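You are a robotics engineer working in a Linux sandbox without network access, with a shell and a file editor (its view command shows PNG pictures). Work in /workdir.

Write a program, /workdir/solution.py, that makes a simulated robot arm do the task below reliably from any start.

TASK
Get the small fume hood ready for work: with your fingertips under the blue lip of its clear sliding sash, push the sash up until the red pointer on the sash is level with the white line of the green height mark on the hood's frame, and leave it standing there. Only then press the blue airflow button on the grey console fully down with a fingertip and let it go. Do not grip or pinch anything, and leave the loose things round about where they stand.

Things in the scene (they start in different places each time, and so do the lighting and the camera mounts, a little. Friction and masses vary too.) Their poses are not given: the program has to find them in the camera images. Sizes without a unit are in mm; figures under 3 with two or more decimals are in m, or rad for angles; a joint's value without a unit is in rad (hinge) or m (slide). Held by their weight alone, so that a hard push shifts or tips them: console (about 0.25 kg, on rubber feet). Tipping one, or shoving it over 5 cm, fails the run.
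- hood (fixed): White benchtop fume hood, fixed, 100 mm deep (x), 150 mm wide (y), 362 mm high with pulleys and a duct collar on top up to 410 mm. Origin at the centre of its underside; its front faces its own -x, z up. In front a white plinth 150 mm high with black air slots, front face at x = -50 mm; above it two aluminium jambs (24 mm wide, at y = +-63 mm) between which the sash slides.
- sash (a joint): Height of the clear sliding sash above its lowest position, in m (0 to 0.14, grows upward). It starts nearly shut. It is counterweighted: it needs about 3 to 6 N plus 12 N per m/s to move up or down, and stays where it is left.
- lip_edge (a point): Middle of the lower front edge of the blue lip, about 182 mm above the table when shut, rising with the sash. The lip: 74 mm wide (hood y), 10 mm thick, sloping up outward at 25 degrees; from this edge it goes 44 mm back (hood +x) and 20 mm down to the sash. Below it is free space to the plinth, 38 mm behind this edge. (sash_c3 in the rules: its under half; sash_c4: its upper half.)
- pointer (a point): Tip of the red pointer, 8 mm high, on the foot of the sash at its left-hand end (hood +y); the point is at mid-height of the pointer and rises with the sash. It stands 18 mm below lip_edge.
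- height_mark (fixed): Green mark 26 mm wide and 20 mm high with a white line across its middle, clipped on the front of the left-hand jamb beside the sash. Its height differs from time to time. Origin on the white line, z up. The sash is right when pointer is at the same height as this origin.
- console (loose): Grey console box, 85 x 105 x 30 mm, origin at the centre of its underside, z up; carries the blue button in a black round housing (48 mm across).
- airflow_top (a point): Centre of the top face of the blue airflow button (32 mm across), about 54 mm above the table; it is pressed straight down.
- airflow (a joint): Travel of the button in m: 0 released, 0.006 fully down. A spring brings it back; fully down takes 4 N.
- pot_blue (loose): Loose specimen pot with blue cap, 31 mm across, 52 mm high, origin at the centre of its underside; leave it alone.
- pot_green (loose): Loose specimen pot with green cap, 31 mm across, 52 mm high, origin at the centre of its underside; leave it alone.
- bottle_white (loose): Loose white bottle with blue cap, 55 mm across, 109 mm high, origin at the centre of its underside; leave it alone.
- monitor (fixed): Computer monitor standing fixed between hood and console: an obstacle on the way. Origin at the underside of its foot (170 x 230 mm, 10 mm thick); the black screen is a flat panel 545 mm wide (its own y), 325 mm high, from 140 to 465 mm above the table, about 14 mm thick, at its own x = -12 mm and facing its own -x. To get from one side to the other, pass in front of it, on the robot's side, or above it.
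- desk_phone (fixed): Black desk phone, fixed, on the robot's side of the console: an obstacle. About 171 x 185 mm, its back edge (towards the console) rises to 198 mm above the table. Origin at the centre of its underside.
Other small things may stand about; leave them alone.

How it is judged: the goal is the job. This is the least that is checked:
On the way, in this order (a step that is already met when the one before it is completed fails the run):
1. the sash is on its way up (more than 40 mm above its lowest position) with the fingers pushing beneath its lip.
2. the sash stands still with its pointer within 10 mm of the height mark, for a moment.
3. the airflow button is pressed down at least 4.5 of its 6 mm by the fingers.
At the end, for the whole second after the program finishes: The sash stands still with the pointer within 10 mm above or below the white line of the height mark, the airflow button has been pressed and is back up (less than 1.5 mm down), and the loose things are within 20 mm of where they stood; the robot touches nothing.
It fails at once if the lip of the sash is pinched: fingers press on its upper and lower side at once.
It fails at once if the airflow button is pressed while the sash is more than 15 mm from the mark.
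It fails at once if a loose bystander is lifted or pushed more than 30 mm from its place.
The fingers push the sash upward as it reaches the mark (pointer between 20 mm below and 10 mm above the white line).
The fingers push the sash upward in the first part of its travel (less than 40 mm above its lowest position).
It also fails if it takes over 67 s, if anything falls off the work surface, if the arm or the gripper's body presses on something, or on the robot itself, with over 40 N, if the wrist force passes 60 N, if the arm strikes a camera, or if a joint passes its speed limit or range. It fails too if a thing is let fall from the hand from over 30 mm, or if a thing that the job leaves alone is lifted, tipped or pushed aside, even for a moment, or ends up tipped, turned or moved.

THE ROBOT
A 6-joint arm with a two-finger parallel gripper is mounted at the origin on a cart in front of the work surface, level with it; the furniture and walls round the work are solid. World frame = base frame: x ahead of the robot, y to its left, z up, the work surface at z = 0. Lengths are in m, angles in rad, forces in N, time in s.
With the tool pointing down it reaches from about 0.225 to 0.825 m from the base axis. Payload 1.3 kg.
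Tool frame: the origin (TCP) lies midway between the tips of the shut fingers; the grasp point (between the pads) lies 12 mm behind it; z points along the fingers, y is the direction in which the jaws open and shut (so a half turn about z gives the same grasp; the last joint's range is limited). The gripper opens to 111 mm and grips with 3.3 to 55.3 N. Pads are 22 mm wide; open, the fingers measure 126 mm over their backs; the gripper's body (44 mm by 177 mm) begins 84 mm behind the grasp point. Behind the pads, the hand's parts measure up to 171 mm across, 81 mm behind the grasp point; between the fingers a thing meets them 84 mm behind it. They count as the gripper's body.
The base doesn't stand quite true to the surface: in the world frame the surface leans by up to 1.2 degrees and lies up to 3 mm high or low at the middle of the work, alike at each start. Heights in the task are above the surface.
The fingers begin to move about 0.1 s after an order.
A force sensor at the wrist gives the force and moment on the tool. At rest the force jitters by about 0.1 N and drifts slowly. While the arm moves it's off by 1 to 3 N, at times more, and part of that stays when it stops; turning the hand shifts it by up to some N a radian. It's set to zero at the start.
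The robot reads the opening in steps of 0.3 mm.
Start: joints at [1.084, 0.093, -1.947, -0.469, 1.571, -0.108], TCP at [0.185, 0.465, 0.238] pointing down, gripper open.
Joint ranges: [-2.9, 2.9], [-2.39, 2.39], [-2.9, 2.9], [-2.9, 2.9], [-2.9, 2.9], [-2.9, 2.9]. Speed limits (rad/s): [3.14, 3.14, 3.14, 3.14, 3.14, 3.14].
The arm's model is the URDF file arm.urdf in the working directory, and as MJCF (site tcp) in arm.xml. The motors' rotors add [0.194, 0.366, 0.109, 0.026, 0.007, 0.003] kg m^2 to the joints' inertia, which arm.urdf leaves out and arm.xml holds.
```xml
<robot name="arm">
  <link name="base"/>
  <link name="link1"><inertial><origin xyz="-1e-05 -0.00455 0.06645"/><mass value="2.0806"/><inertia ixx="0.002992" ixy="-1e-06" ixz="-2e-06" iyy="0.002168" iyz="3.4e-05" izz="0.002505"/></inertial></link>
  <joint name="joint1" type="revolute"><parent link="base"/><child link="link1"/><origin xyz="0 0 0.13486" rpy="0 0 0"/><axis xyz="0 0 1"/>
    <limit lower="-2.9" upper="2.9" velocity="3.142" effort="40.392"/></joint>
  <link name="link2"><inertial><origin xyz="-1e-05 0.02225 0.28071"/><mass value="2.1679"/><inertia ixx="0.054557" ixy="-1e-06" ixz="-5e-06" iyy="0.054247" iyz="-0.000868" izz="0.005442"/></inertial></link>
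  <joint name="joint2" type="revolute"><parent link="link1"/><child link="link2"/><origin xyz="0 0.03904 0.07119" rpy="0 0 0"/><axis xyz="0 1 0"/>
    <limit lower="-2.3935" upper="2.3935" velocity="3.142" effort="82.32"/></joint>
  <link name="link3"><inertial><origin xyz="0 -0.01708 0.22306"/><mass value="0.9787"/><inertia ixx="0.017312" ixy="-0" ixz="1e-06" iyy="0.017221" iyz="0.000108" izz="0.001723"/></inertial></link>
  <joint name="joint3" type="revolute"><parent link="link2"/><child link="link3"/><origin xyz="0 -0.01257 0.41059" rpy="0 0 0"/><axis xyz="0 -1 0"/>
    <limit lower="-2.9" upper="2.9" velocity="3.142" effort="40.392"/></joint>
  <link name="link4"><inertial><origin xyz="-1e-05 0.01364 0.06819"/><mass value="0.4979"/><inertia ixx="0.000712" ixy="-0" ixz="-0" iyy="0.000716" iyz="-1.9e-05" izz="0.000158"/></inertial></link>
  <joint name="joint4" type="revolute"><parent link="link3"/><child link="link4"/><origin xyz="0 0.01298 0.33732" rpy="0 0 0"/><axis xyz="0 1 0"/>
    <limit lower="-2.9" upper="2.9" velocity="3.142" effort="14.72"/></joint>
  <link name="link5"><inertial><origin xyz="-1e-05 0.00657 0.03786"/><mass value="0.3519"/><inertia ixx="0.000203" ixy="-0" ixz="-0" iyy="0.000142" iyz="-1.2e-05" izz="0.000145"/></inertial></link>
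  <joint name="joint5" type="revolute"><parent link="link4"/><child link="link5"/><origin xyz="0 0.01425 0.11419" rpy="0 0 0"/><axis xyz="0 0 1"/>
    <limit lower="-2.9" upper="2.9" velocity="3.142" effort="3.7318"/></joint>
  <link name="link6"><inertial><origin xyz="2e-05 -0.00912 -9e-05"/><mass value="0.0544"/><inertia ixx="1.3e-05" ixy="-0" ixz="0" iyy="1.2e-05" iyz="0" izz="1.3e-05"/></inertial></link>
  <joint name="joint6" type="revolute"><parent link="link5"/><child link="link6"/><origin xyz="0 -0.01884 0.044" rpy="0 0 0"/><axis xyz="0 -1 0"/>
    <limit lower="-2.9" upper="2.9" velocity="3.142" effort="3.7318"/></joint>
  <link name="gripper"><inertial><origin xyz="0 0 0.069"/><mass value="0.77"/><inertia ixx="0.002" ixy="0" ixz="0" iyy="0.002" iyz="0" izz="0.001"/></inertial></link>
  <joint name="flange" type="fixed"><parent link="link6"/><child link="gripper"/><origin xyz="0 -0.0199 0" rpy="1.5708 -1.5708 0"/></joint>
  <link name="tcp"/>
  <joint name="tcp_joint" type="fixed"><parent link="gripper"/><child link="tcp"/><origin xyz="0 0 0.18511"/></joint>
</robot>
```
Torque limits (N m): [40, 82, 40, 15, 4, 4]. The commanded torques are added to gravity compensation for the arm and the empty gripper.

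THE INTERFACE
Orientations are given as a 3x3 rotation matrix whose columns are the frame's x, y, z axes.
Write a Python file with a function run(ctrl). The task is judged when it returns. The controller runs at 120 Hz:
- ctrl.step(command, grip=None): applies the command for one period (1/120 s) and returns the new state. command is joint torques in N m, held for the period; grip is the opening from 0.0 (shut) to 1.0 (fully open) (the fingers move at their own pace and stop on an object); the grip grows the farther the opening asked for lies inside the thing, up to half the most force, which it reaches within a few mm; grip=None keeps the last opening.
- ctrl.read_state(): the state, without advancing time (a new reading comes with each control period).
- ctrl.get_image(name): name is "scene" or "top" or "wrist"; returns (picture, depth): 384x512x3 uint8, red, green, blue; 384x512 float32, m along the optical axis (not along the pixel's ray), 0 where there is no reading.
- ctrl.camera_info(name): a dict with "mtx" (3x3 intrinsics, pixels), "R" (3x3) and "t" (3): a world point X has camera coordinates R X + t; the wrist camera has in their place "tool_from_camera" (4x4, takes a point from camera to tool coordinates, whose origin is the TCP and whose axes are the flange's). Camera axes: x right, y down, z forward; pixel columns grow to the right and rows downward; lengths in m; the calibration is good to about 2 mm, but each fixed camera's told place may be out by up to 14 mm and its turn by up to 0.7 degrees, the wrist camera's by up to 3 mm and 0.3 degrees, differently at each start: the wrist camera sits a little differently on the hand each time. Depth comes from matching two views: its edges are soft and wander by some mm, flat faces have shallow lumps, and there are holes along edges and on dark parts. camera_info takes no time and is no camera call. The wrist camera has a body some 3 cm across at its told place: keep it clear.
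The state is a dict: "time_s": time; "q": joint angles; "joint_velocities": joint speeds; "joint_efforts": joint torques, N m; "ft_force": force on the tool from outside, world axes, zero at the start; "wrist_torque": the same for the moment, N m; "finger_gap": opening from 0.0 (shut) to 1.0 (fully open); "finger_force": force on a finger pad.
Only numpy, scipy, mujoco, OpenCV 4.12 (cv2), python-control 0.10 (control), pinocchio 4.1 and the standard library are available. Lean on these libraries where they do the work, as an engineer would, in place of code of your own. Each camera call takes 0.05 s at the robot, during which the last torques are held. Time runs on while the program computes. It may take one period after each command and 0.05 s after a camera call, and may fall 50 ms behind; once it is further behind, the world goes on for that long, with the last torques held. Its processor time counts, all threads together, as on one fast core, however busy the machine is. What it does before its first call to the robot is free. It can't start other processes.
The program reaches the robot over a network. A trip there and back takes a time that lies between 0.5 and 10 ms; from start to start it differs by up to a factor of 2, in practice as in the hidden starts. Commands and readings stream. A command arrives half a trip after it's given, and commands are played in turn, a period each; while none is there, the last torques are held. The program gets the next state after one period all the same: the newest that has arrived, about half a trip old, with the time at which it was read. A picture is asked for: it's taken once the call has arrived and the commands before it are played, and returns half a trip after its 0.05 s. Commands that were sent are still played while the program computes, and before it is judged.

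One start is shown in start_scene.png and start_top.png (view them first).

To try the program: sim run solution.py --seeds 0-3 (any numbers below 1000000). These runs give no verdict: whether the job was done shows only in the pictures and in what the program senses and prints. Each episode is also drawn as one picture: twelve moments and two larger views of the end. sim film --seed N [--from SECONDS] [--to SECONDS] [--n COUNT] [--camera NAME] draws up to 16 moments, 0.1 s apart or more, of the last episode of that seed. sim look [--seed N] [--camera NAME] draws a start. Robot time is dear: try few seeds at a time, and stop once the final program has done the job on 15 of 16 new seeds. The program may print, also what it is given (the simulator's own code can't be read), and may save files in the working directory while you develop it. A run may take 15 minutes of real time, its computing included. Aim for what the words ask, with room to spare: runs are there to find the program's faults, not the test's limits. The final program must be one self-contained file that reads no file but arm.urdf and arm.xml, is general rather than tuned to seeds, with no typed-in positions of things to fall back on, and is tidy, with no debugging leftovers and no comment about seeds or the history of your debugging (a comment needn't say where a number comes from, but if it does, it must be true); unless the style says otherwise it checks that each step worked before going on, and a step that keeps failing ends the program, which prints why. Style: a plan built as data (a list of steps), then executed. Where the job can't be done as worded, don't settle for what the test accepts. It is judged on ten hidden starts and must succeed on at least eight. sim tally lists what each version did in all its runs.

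View /workdir/start_scene.png

View /workdir/start_top.png

```bash
cd /workdir; ls -la; cat arm.xml; sim --help; sim run --help; sim look --help; sim film --help; nproc
```

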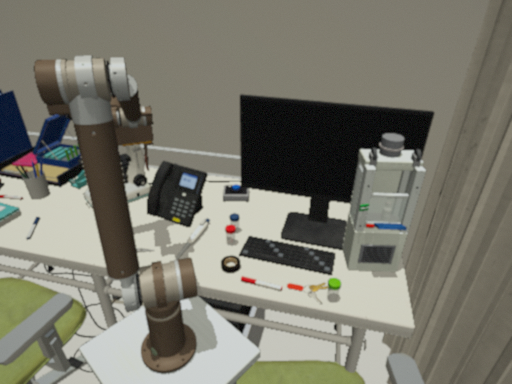

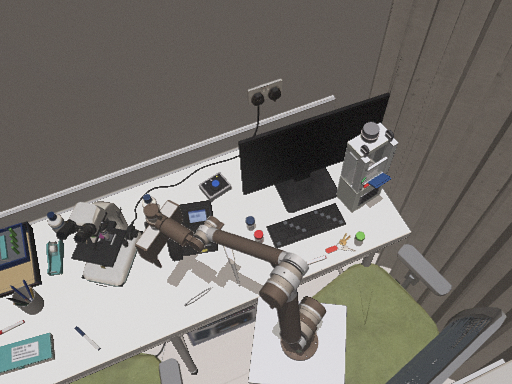

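```text
total 624
drwxr-xr-x  3 agent agent   4096 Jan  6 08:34 .
drwxr-xr-x 23 root  root    4096 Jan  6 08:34 ..
-rw-r--r--  1 agent agent   3042 Jan  1  1970 arm.urdf
-rw-r--r--  1 agent agent   2086 Jan  1  1970 arm.xml
drwxr-xr-x  2 agent agent   4096 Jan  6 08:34 pics
-rw-r--r--  1 agent agent 282045 Jan  1  1970 start_scene.png
-rw-r--r--  1 agent agent 333560 Jan  1  1970 start_top.png
<mujoco model="arm">
  <compiler angle="radian" eulerseq="XYZ"/>
  <worldbody>
    <body name="link1" pos="0 0 0.13486" euler="0 0 0">
      <joint name="joint1" axis="0 0 1" range="-2.9 2.9" armature="0.194"/>
      <inertial pos="-1e-05 -0.00455 0.06645" mass="2.0806" fullinertia="0.002992 0.002168 0.002505 -1e-06 -2e-06 3.4e-05"/>
      <body name="link2" pos="0 0.03904 0.07119" euler="0 0 0">
        <joint name="joint2" axis="0 1 0" range="-2.3935 2.3935" armature="0.366"/>
        <inertial pos="-1e-05 0.02225 0.28071" mass="2.1679" fullinertia="0.054557 0.054247 0.005442 -1e-06 -5e-06 -0.000868"/>
        <body name="link3" pos="0 -0.01257 0.41059" euler="0 0 0">
          <joint name="joint3" axis="0 -1 0" range="-2.9 2.9" armature="0.109"/>
          <inertial pos="0 -0.01708 0.22306" mass="0.9787" fullinertia="0.017312 0.017221 0.001723 -0 1e-06 0.000108"/>
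          <body name="link4" pos="0 0.01298 0.33732" euler="0 0 0">
            <joint name="joint4" axis="0 1 0" range="-2.9 2.9" armature="0.0262"/>
            <inertial pos="-1e-05 0.01364 0.06819" mass="0.4979" fullinertia="0.000712 0.000716 0.000158 -0 -0 -1.9e-05"/>
            <body name="link5" pos="0 0.01425 0.11419" euler="0 0 0">
              <joint name="joint5" axis="0 0 1" range="-2.9 2.9" armature="0.00687"/>
              <inertial pos="-1e-05 0.00657 0.03786" mass="0.3519" fullinertia="0.000203 0.000142 0.000145 -0 -0 -1.2e-05"/>
              <body name="link6" pos="0 -0.01884 0.044" euler="0 0 0">
                <joint name="joint6" axis="0 -1 0" range="-2.9 2.9" armature="0.00334"/>
                <inertial pos="2e-05 -0.00912 -9e-05" mass="0.0544" fullinertia="1.3e-05 1.2e-05 1.3e-05 -0 0 0"/>
                <body name="gripper" pos="0 -0.0199 0" euler="1.5708 -1.5708 0">
                  <inertial pos="0 0 0.069" mass="0.77" diaginertia="0.002 0.002 0.001"/>
                  <site name="tcp" pos="0 0 0.18511"/>
                </body>
              </body>
            </body>
          </body>
        </body>
      </body>
    </body>
  </worldbody>
</mujoco>usage: sim [-h] {run,look,film,tally} ...

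positional arguments:
  {run,look,film,tally}

options:
  -h, --help            show this help message and exit
usage: sim run [-h] [--seeds SEEDS] [--film] program

positional arguments:
  program

options:
  -h, --help     show this help message and exit
  --seeds SEEDS
  --film
usage: sim look [-h] [--seed SEED] [--camera CAMERA]

options:
  -h, --help       show this help message and exit
  --seed SEED
  --camera CAMERA
usage: sim film [-h] [--seed SEED] [--from START] [--to STOP] [--n N]
                [--camera CAMERA]

options:
  -h, --help       show this help message and exit
  --seed SEED
  --from START
  --to STOP
  --n N
  --camera CAMERA
4
```

```bash
cd /workdir; for s in 1 2 3 4 5 6; do sim look --seed $s; done; sim look --seed 1 --camera wrist; ls pics
```

```text
picture: /workdir/pics/look_1.png
picture: /workdir/pics/look_2.png
picture: /workdir/pics/look_3.png
picture: /workdir/pics/look_4.png
picture: /workdir/pics/look_5.png
picture: /workdir/pics/look_6.png
picture: /workdir/pics/look_7.png
look_1.png
look_2.png
look_3.png
look_4.png
look_5.png
look_6.png
look_7.png
```

```bash
cd /workdir; python -c "
import cv2,numpy as np
ims=[cv2.imread(f'pics/look_{i}.png') for i in range(1,8)]
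print([i.shape for i in ims])
"
```

View /workdir/pics/look_1.png

View /workdir/pics/look_7.png

```text
[(384, 512, 3), (384, 512, 3), (384, 512, 3), (384, 512, 3), (384, 512, 3), (384, 512, 3), (384, 512, 3)]
```

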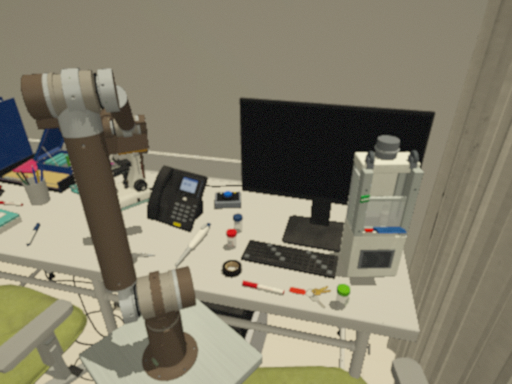

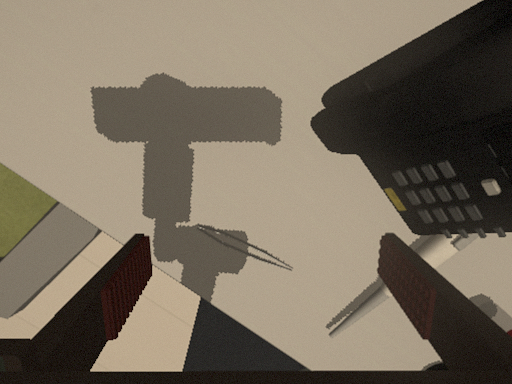

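```bash
cd /workdir; mkdir -p d; cat > grab.py <<'E'
import numpy as np, pickle, os, glob
def run(ctrl):
    out={}
    s=ctrl.read_state(); print(s)
    for n in ("scene","top","wrist"):
        out[n]=(ctrl.get_image(n),ctrl.camera_info(n))
        print(n,ctrl.camera_info(n))
    out['s']=s
    k=len(glob.glob('/workdir/d/g*.pkl'))
    pickle.dump(out,open(f'/workdir/d/g{k}_{os.getpid()}.pkl','wb'))
E
sim run grab.py --seeds 0-5; ls d; python -c "
import cv2,numpy as np
ims=[cv2.imread(f'pics/look_{i}.png') for i in range(1,7)]
cv2.imwrite('m.png',np.vstack([np.hstack(ims[:3]),np.hstack(ims[3:])]))"
```

View /workdir/m.png

```text
seed 0: ran (1.45 s)
  peaks (forces smoothed over 0.04 s; joint_speed as a share of its limit): {'wrist_N': 3.12, 'joint_speed': 0.09}
  printed:
    {'time_s': 0.0, 'q': array([ 1.08850094,  0.10497984, -1.95526238, -0.45782191,  1.57782866,
           -0.10760182]), 'joint_velocities': array([ 7.35874539e-04, -4.18258335e-04, -1.51588479e-03, -5.62234044e-04,
           -1.20649035e-03, -3.73070321e-05]), 'joint_efforts': array([-1.27703199e-01, -1.05890277e+01,  8.10254181e+00, -1.83122105e+00,
           -5.00193585e-03,  2.29537248e-03]), 'ft_force': array([0., 0., 0.]), 'wrist_torque': array([-8.05472434e-05, -1.13332545e-03,  6.85560350e-04]), 'finger_force': 0.0, 'finger_gap': 0.9992980561555076}
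    scene {'mtx': array([[346.43337331,   0.        , 255.10820588],
           [  0.        , 346.43337331, 186.11127216],
           [  0.        ,   0.        ,   1.        ]]), 'R': array([[ 0.68281843, -0.72924622, -0.04425985],
           [-0.38763031, -0.31026866, -0.86803001],
           [ 0.61927516,  0.60986335, -0.4945351 ]]), 't': array([-0.18840141,  0.39322142,  0.84276356])}
    top {'mtx': array([[517.864261  ,   0.        , 261.65996086],
           [  0.        , 517.864261  , 194.38653667],
           [  0.        ,   0.        ,   1.        ]]), 'R': array([[ 1.19401879e-01, -9.92845605e-01, -8.91748897e-04],
           [-8.61067768e-01, -1.03106750e-01, -4.97926999e-01],
           [ 4.94272687e-01,  6.02212757e-02, -8.67218490e-01]]), 't': array([0.13570749, 0.53853824, 1.76763409])}
    wrist {'mtx': array([[363.88517127,   0.        , 254.86439288],
           [  0.        , 363.88517127, 191.93117402],
           [  0.        ,   0.        ,   1.        ]]), 'tool_from_camera': array([[-3.05940957e-04, -9.64206927e-01, -2.65150727e-01,
             7.61426634e-02],
           [ 9.99999852e-01, -1.75821705e-04, -5.14471173e-04,
            -6.51041974e-03],
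           [ 4.49437415e-04, -2.65150846e-01,  9.64206838e-01,
            -1.64715612e-01],
           [ 0.00000000e+00,  0.00000000e+00,  0.00000000e+00,
             1.00000000e+00]])}
seed 1: ran (1.46 s)
  peaks (forces smoothed over 0.04 s; joint_speed as a share of its limit): {'wrist_N': 3.12, 'joint_speed': 0.09}
  printed:
    {'time_s': 0.0, 'q': array([ 1.08853473,  0.10501079, -1.95530949, -0.45785554,  1.57783821,
           -0.10751246]), 'joint_velocities': array([-2.75873077e-04,  2.94953173e-04, -1.30009646e-03, -1.42089609e-05,
            1.60888745e-03,  1.23928612e-03]), 'joint_efforts': array([-1.26456763e-01, -1.05965649e+01,  8.10538661e+00, -1.83036745e+00,
            1.34962163e-03,  5.34879836e-03]), 'ft_force': array([0., 0., 0.]), 'wrist_torque': array([0.01313589, 0.00875675, 0.00494975]), 'finger_force': 0.0, 'finger_gap': 0.9992980561555076}
    scene {'mtx': array([[346.43337331,   0.        , 255.10820588],
           [  0.        , 346.43337331, 186.11127216],
           [  0.        ,   0.        ,   1.        ]]), 'R': array([[ 0.69154682, -0.72218704, -0.01445285],
           [-0.3628558 , -0.33002097, -0.87144812],
           [ 0.62457879,  0.60789147, -0.4902747 ]]), 't': array([-0.20354904,  0.40070073,  0.81242756])}
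    top {'mtx': array([[517.864261  ,   0.        , 261.65996086],
           [  0.        , 517.864261  , 194.38653667],
           [  0.        ,   0.        ,   1.        ]]), 'R': array([[ 0.0985573 , -0.99490493, -0.02122814],
           [-0.87131742, -0.07597029, -0.48480354],
           [ 0.48072073,  0.06627738, -0.87436542]]), 't': array([0.15679243, 0.49354693, 1.77028491])}
    wrist {'mtx': array([[363.88517127,   0.        , 254.86439288],
           [  0.        , 363.88517127, 191.93117402],
           [  0.        ,   0.        ,   1.        ]]), 'tool_from_camera': array([[-3.05940957e-04, -9.64206927e-01, -2.65150727e-01,
             7.61427870e-02],
           [ 9.99999852e-01, -1.75821705e-04, -5.14471173e-04,
            -6.51156540e-03],
           [ 4.49437415e-04, -2.65150846e-01,  9.64206838e-01,
            -1.64715955e-01],
           [ 0.00000000e+00,  0.00000000e+00,  0.00000000e+00,
             1.00000000e+00]])}
seed 2: ran (1.46 s)
  peaks (forces smoothed over 0.04 s; joint_speed as a share of its limit): {'wrist_N': 3.12, 'joint_speed': 0.09}
  printed:
    {'time_s': 0.0, 'q': array([ 1.0885802 ,  0.10501195, -1.95528776, -0.45782506,  1.57780145,
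           -0.10748536]), 'joint_velocities': array([-0.00045832, -0.00061851,  0.00087966,  0.00057456,  0.00089996,
           -0.00111311]), 'joint_efforts': array([-1.27682550e-01, -1.06016315e+01,  8.10231719e+00, -1.83133563e+00,
           -4.48038778e-03, -4.14410851e-03]), 'ft_force': array([0., 0., 0.]), 'wrist_torque': array([-0.00020165,  0.00190836,  0.00143908]), 'finger_force': 0.0, 'finger_gap': 0.9992980561555076}
    scene {'mtx': array([[346.43337331,   0.        , 255.10820588],
           [  0.        , 346.43337331, 186.11127216],
           [  0.        ,   0.        ,   1.        ]]), 'R': array([[ 0.69380141, -0.72008364, -0.0109158 ],
           [-0.36424187, -0.33779112, -0.86788537],
           [ 0.62126279,  0.60611609, -0.49664457]]), 't': array([-0.19646406,  0.38428016,  0.84397749])}
    top {'mtx': array([[517.864261  ,   0.        , 261.65996086],
           [  0.        , 517.864261  , 194.38653667],
           [  0.        ,   0.        ,   1.        ]]), 'R': array([[ 0.10024311, -0.99474712, -0.02072382],
           [-0.86504651, -0.07684433, -0.4957716 ],
           [ 0.49157487,  0.06762475, -0.86820564]]), 't': array([0.14668123, 0.52848139, 1.80061331])}
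    wrist {'mtx': array([[363.88517127,   0.        , 254.86439288],
           [  0.        , 363.88517127, 191.93117402],
           [  0.        ,   0.        ,   1.        ]]), 'tool_from_camera': array([[-3.05940957e-04, -9.64206927e-01, -2.65150727e-01,
             7.61420832e-02],
           [ 9.99999852e-01, -1.75821705e-04, -5.14471173e-04,
            -6.51557295e-03],
           [ 4.49437415e-04, -2.65150846e-01,  9.64206838e-01,
            -1.64715086e-01],
           [ 0.00000000e+00,  0.00000000e+00,  0.00000000e+00,
             1.00000000e+00]])}
seed 3: ran (1.46 s)
  peaks (forces smoothed over 0.04 s; joint_speed as a share of its limit): {'wrist_N': 3.12, 'joint_speed': 0.09}
  printed:
    {'time_s': 0.0, 'q': array([ 1.08854743,  0.10500587, -1.95532151, -0.4578289 ,  1.57788367,
           -0.10753026]), 'joint_velocities': array([-0.00069927,  0.00076805,  0.00010939,  0.0008658 , -0.00027559,
           -0.00076953]), 'joint_efforts': array([-1.32493284e-01, -1.06101438e+01,  8.10102228e+00, -1.82488714e+00,
           -1.76805342e-03, -8.28029638e-04]), 'ft_force': array([0., 0., 0.]), 'wrist_torque': array([-0.01034115,  0.00161971,  0.00788332]), 'finger_force': 0.0, 'finger_gap': 0.9992980561555076}
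    scene {'mtx': array([[346.43337331,   0.        , 255.10820588],
           [  0.        , 346.43337331, 186.11127216],
           [  0.        ,   0.        ,   1.        ]]), 'R': array([[ 0.71574424, -0.69816382,  0.01665736],
           [-0.33477975, -0.3639473 , -0.86917483],
           [ 0.61288882,  0.61653033, -0.49422429]]), 't': array([-0.19965922,  0.39196033,  0.83206663])}
    top {'mtx': array([[517.864261  ,   0.        , 261.65996086],
           [  0.        , 517.864261  , 194.38653667],
           [  0.        ,   0.        ,   1.        ]]), 'R': array([[ 0.12631587, -0.99198775, -0.00214662],
           [-0.86665631, -0.10930327, -0.486785  ],
           [ 0.48265012,  0.06334905, -0.87351918]]), 't': array([0.12234661, 0.52240445, 1.79371093])}
    wrist {'mtx': array([[363.88517127,   0.        , 254.86439288],
           [  0.        , 363.88517127, 191.93117402],
           [  0.        ,   0.        ,   1.        ]]), 'tool_from_camera': array([[-3.05940957e-04, -9.64206927e-01, -2.65150727e-01,
             7.61427787e-02],
           [ 9.99999852e-01, -1.75821705e-04, -5.14471173e-04,
            -6.51207303e-03],
           [ 4.49437415e-04, -2.65150846e-01,  9.64206838e-01,
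            -1.64715992e-01],
           [ 0.00000000e+00,  0.00000000e+00,  0.00000000e+00,
             1.00000000e+00]])}
seed 4: ran (1.46 s)
  peaks (forces smoothed over 0.04 s; joint_speed as a share of its limit): {'wrist_N': 3.12, 'joint_speed': 0.09}
  printed:
    {'time_s': 0.0, 'q': array([ 1.08854269,  0.10501222, -1.9552973 , -0.45780181,  1.57784525,
           -0.10753257]), 'joint_velocities': array([-0.00015565,  0.0003835 , -0.00046688, -0.00060639, -0.00066184,
            0.00031072]), 'joint_efforts': array([-1.28684949e-01, -1.06060911e+01,  8.10099654e+00, -1.82905626e+00,
           -9.62073478e-03, -3.14909535e-03]), 'ft_force': array([0., 0., 0.]), 'wrist_torque': array([ 0.00183444, -0.00343101,  0.01605546]), 'finger_force': 0.0, 'finger_gap': 0.9992980561555076}
    scene {'mtx': array([[346.43337331,   0.        , 255.10820588],
           [  0.        , 346.43337331, 186.11127216],
           [  0.        ,   0.        ,   1.        ]]), 'R': array([[ 0.69091976, -0.72288857, -0.00787437],
           [-0.38105816, -0.35490687, -0.8537188 ],
           [ 0.6143489 ,  0.59285178, -0.52067475]]), 't': array([-0.19745064,  0.39476747,  0.84126891])}
    top {'mtx': array([[517.864261  ,   0.        , 261.65996086],
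           [  0.        , 517.864261  , 194.38653667],
           [  0.        ,   0.        ,   1.        ]]), 'R': array([[ 0.07851777, -0.9967378 , -0.01867397],
           [-0.86571344, -0.05888382, -0.49706431],
           [ 0.49434319,  0.05519469, -0.86751274]]), 't': array([0.14025362, 0.51625875, 1.75708687])}
    wrist {'mtx': array([[363.88517127,   0.        , 254.86439288],
           [  0.        , 363.88517127, 191.93117402],
           [  0.        ,   0.        ,   1.        ]]), 'tool_from_camera': array([[-3.05940957e-04, -9.64206927e-01, -2.65150727e-01,
             7.61429221e-02],
           [ 9.99999852e-01, -1.75821705e-04, -5.14471173e-04,
            -6.51065255e-03],
           [ 4.49437415e-04, -2.65150846e-01,  9.64206838e-01,
            -1.64716113e-01],
           [ 0.00000000e+00,  0.00000000e+00,  0.00000000e+00,
             1.00000000e+00]])}
seed 5: ran (1.46 s)
  peaks (forces smoothed over 0.04 s; joint_speed as a share of its limit): {'wrist_N': 3.12, 'joint_speed': 0.09}
  printed:
    {'time_s': 0.0, 'q': array([ 1.08854998,  0.1049764 , -1.95530609, -0.45788042,  1.57785167,
           -0.10757501]), 'joint_velocities': array([ 4.01813200e-04,  1.58113451e-03, -7.64014568e-04, -1.25915803e-03,
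            4.64362641e-04, -6.03108327e-05]), 'joint_efforts': array([-1.28116407e-01, -1.06166257e+01,  8.09523944e+00, -1.82640704e+00,
           -1.11634200e-02,  2.67220891e-03]), 'ft_force': array([0., 0., 0.]), 'wrist_torque': array([-0.01545163, -0.00543451, -0.00131824]), 'finger_force': 0.0, 'finger_gap': 0.9992980561555076}
    scene {'mtx': array([[346.43337331,   0.        , 255.10820588],
           [  0.        , 346.43337331, 186.11127216],
           [  0.        ,   0.        ,   1.        ]]), 'R': array([[ 0.68173221, -0.7313018 , -0.02094895],
           [-0.36425273, -0.31445132, -0.87660728],
           [ 0.63447706,  0.60524213, -0.48075027]]), 't': array([-0.19063656,  0.4153701 ,  0.80602187])}
    top {'mtx': array([[517.864261  ,   0.        , 261.65996086],
           [  0.        , 517.864261  , 194.38653667],
           [  0.        ,   0.        ,   1.        ]]), 'R': array([[ 0.09574825, -0.99534189, -0.0112606 ],
           [-0.86176915, -0.07722669, -0.50138805],
           [ 0.4981829 ,  0.05771106, -0.86514925]]), 't': array([0.13561861, 0.52374873, 1.79395394])}
    wrist {'mtx': array([[363.88517127,   0.        , 254.86439288],
           [  0.        , 363.88517127, 191.93117402],
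           [  0.        ,   0.        ,   1.        ]]), 'tool_from_camera': array([[-3.05940957e-04, -9.64206927e-01, -2.65150727e-01,
             7.61420528e-02],
           [ 9.99999852e-01, -1.75821705e-04, -5.14471173e-04,
            -6.51494553e-03],
           [ 4.49437415e-04, -2.65150846e-01,  9.64206838e-01,
            -1.64714961e-01],
           [ 0.00000000e+00,  0.00000000e+00,  0.00000000e+00,
             1.00000000e+00]])}
6 run
g0_1026.pkl
g1_1024.pkl
g2_1023.pkl
g3_1019.pkl
g4_1053.pkl
g5_1056.pkl
```

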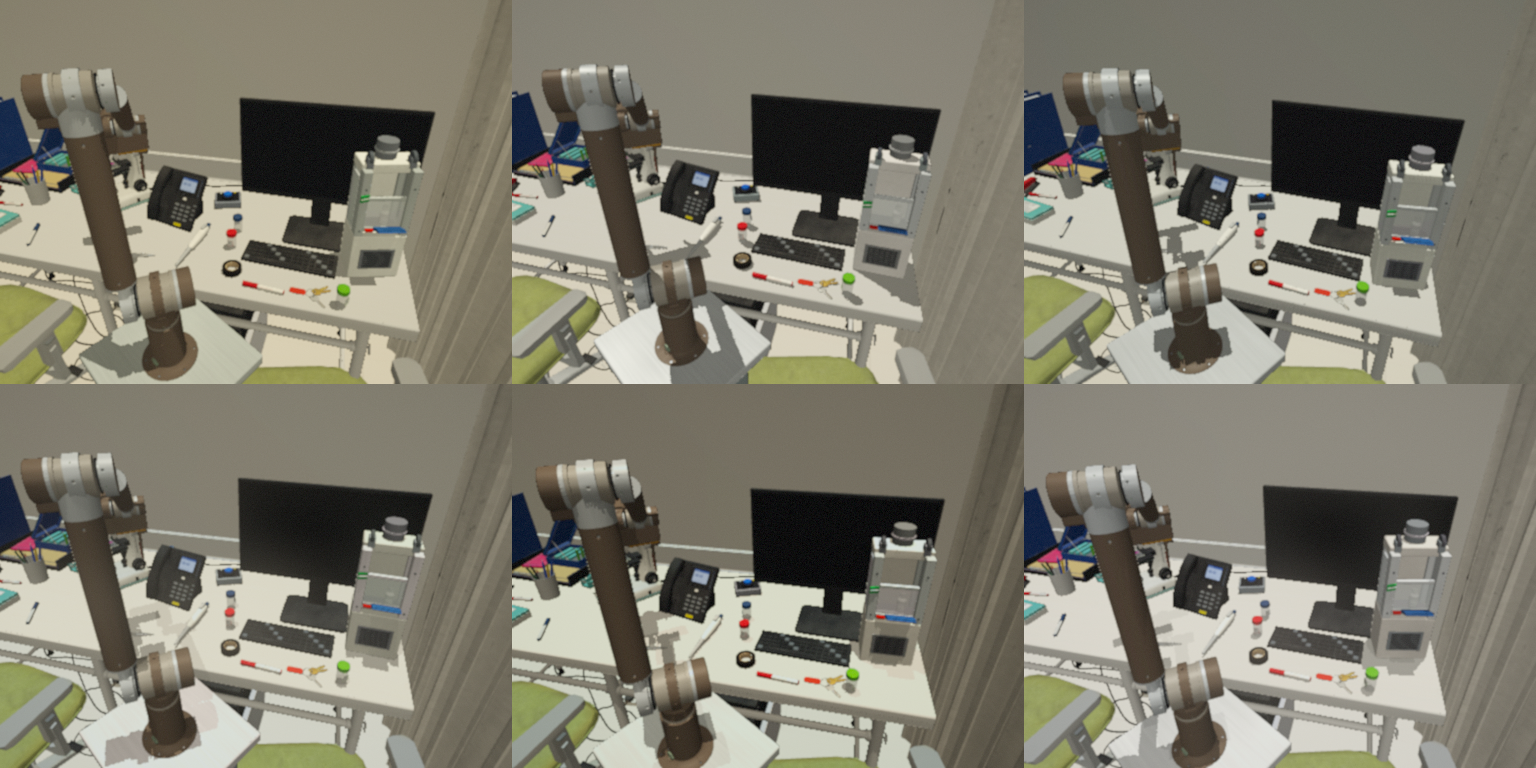

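```bash
cd /workdir; cat > an.py <<'E'
import pickle,glob,numpy as np,cv2
def cloud(d,K,R,t):
    v,u=np.mgrid[:d.shape[0],:d.shape[1]]
    P=np.stack([(u-K[0,2])/K[0,0]*d,(v-K[1,2])/K[1,1]*d,d],-1)
    return (P-t)@R
fs=sorted(glob.glob('d/g*.pkl'))
if __name__=='__main__':
  o=pickle.load(open(fs[0],'rb'))
  S=600
  im=np.zeros((int(1.3*S),int(1.8*S),3),np.uint8);H=np.full(im.shape[:2],-1.)
  for n in('scene','top'):
    (rgb,d),c=o[n];P=cloud(d,c['mtx'],c['R'],c['t']);print(n,-c['R'].T@c['t'],(d>0).mean())
    m=(d>0)&(P[...,2]>-.05)
    for p,col in zip(P[m],rgb[m]):
        r=int((1.1-p[0])*S);cc=int((0.9-p[1])*S)
        if 1<=r<im.shape[0]-1 and 1<=cc<im.shape[1]-1:
          for a in(-1,0,1):
           for b in(-1,0,1):
            if p[2]>H[r+a,cc+b]:H[r+a,cc+b]=p[2];im[r+a,cc+b]=col[::-1]
  hm=cv2.applyColorMap(np.clip(H/0.5*255,0,255).astype(np.uint8),cv2.COLORMAP_JET);hm[H<-.5]=0
  for I in(im,hm):
    for x in np.arange(-.2,1.1,.1):
        cv2.line(I,(0,int((1.1-x)*S)),(2000,int((1.1-x)*S)),(90,90,90));cv2.putText(I,f'{x:.1f}',(0,int((1.1-x)*S)),0,.4,(255,255,255))
    for y in np.arange(-.9,.9,.1):
        cv2.line(I,(int((.9-y)*S),0),(int((.9-y)*S),2000),(90,90,90));cv2.putText(I,f'{y:.1f}',(int((.9-y)*S),12),0,.4,(255,255,255))
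  cv2.imwrite('m.png',np.vstack([im,hm]))
  rows=[]
  for f in fs:
    o=pickle.load(open(f,'rb'))
    a=o['scene'][0][0][130:290,320:450];b=o['top'][0][0][90:250,310:440]
    rows.append(np.vstack([a,b]))
  cv2.imwrite('m2.png',cv2.resize(np.hstack(rows)[...,::-1],None,fx=2.5,fy=2.5,interpolation=cv2.INTER_NEAREST))
E
python an.py
```

View /workdir/m.png

View /workdir/m2.png

```text
scene [-0.22126475 -0.50862862  0.74456072] 0.9332936604817709
top [-0.43642965  0.07615863  1.79047763] 0.9362030029296875
```

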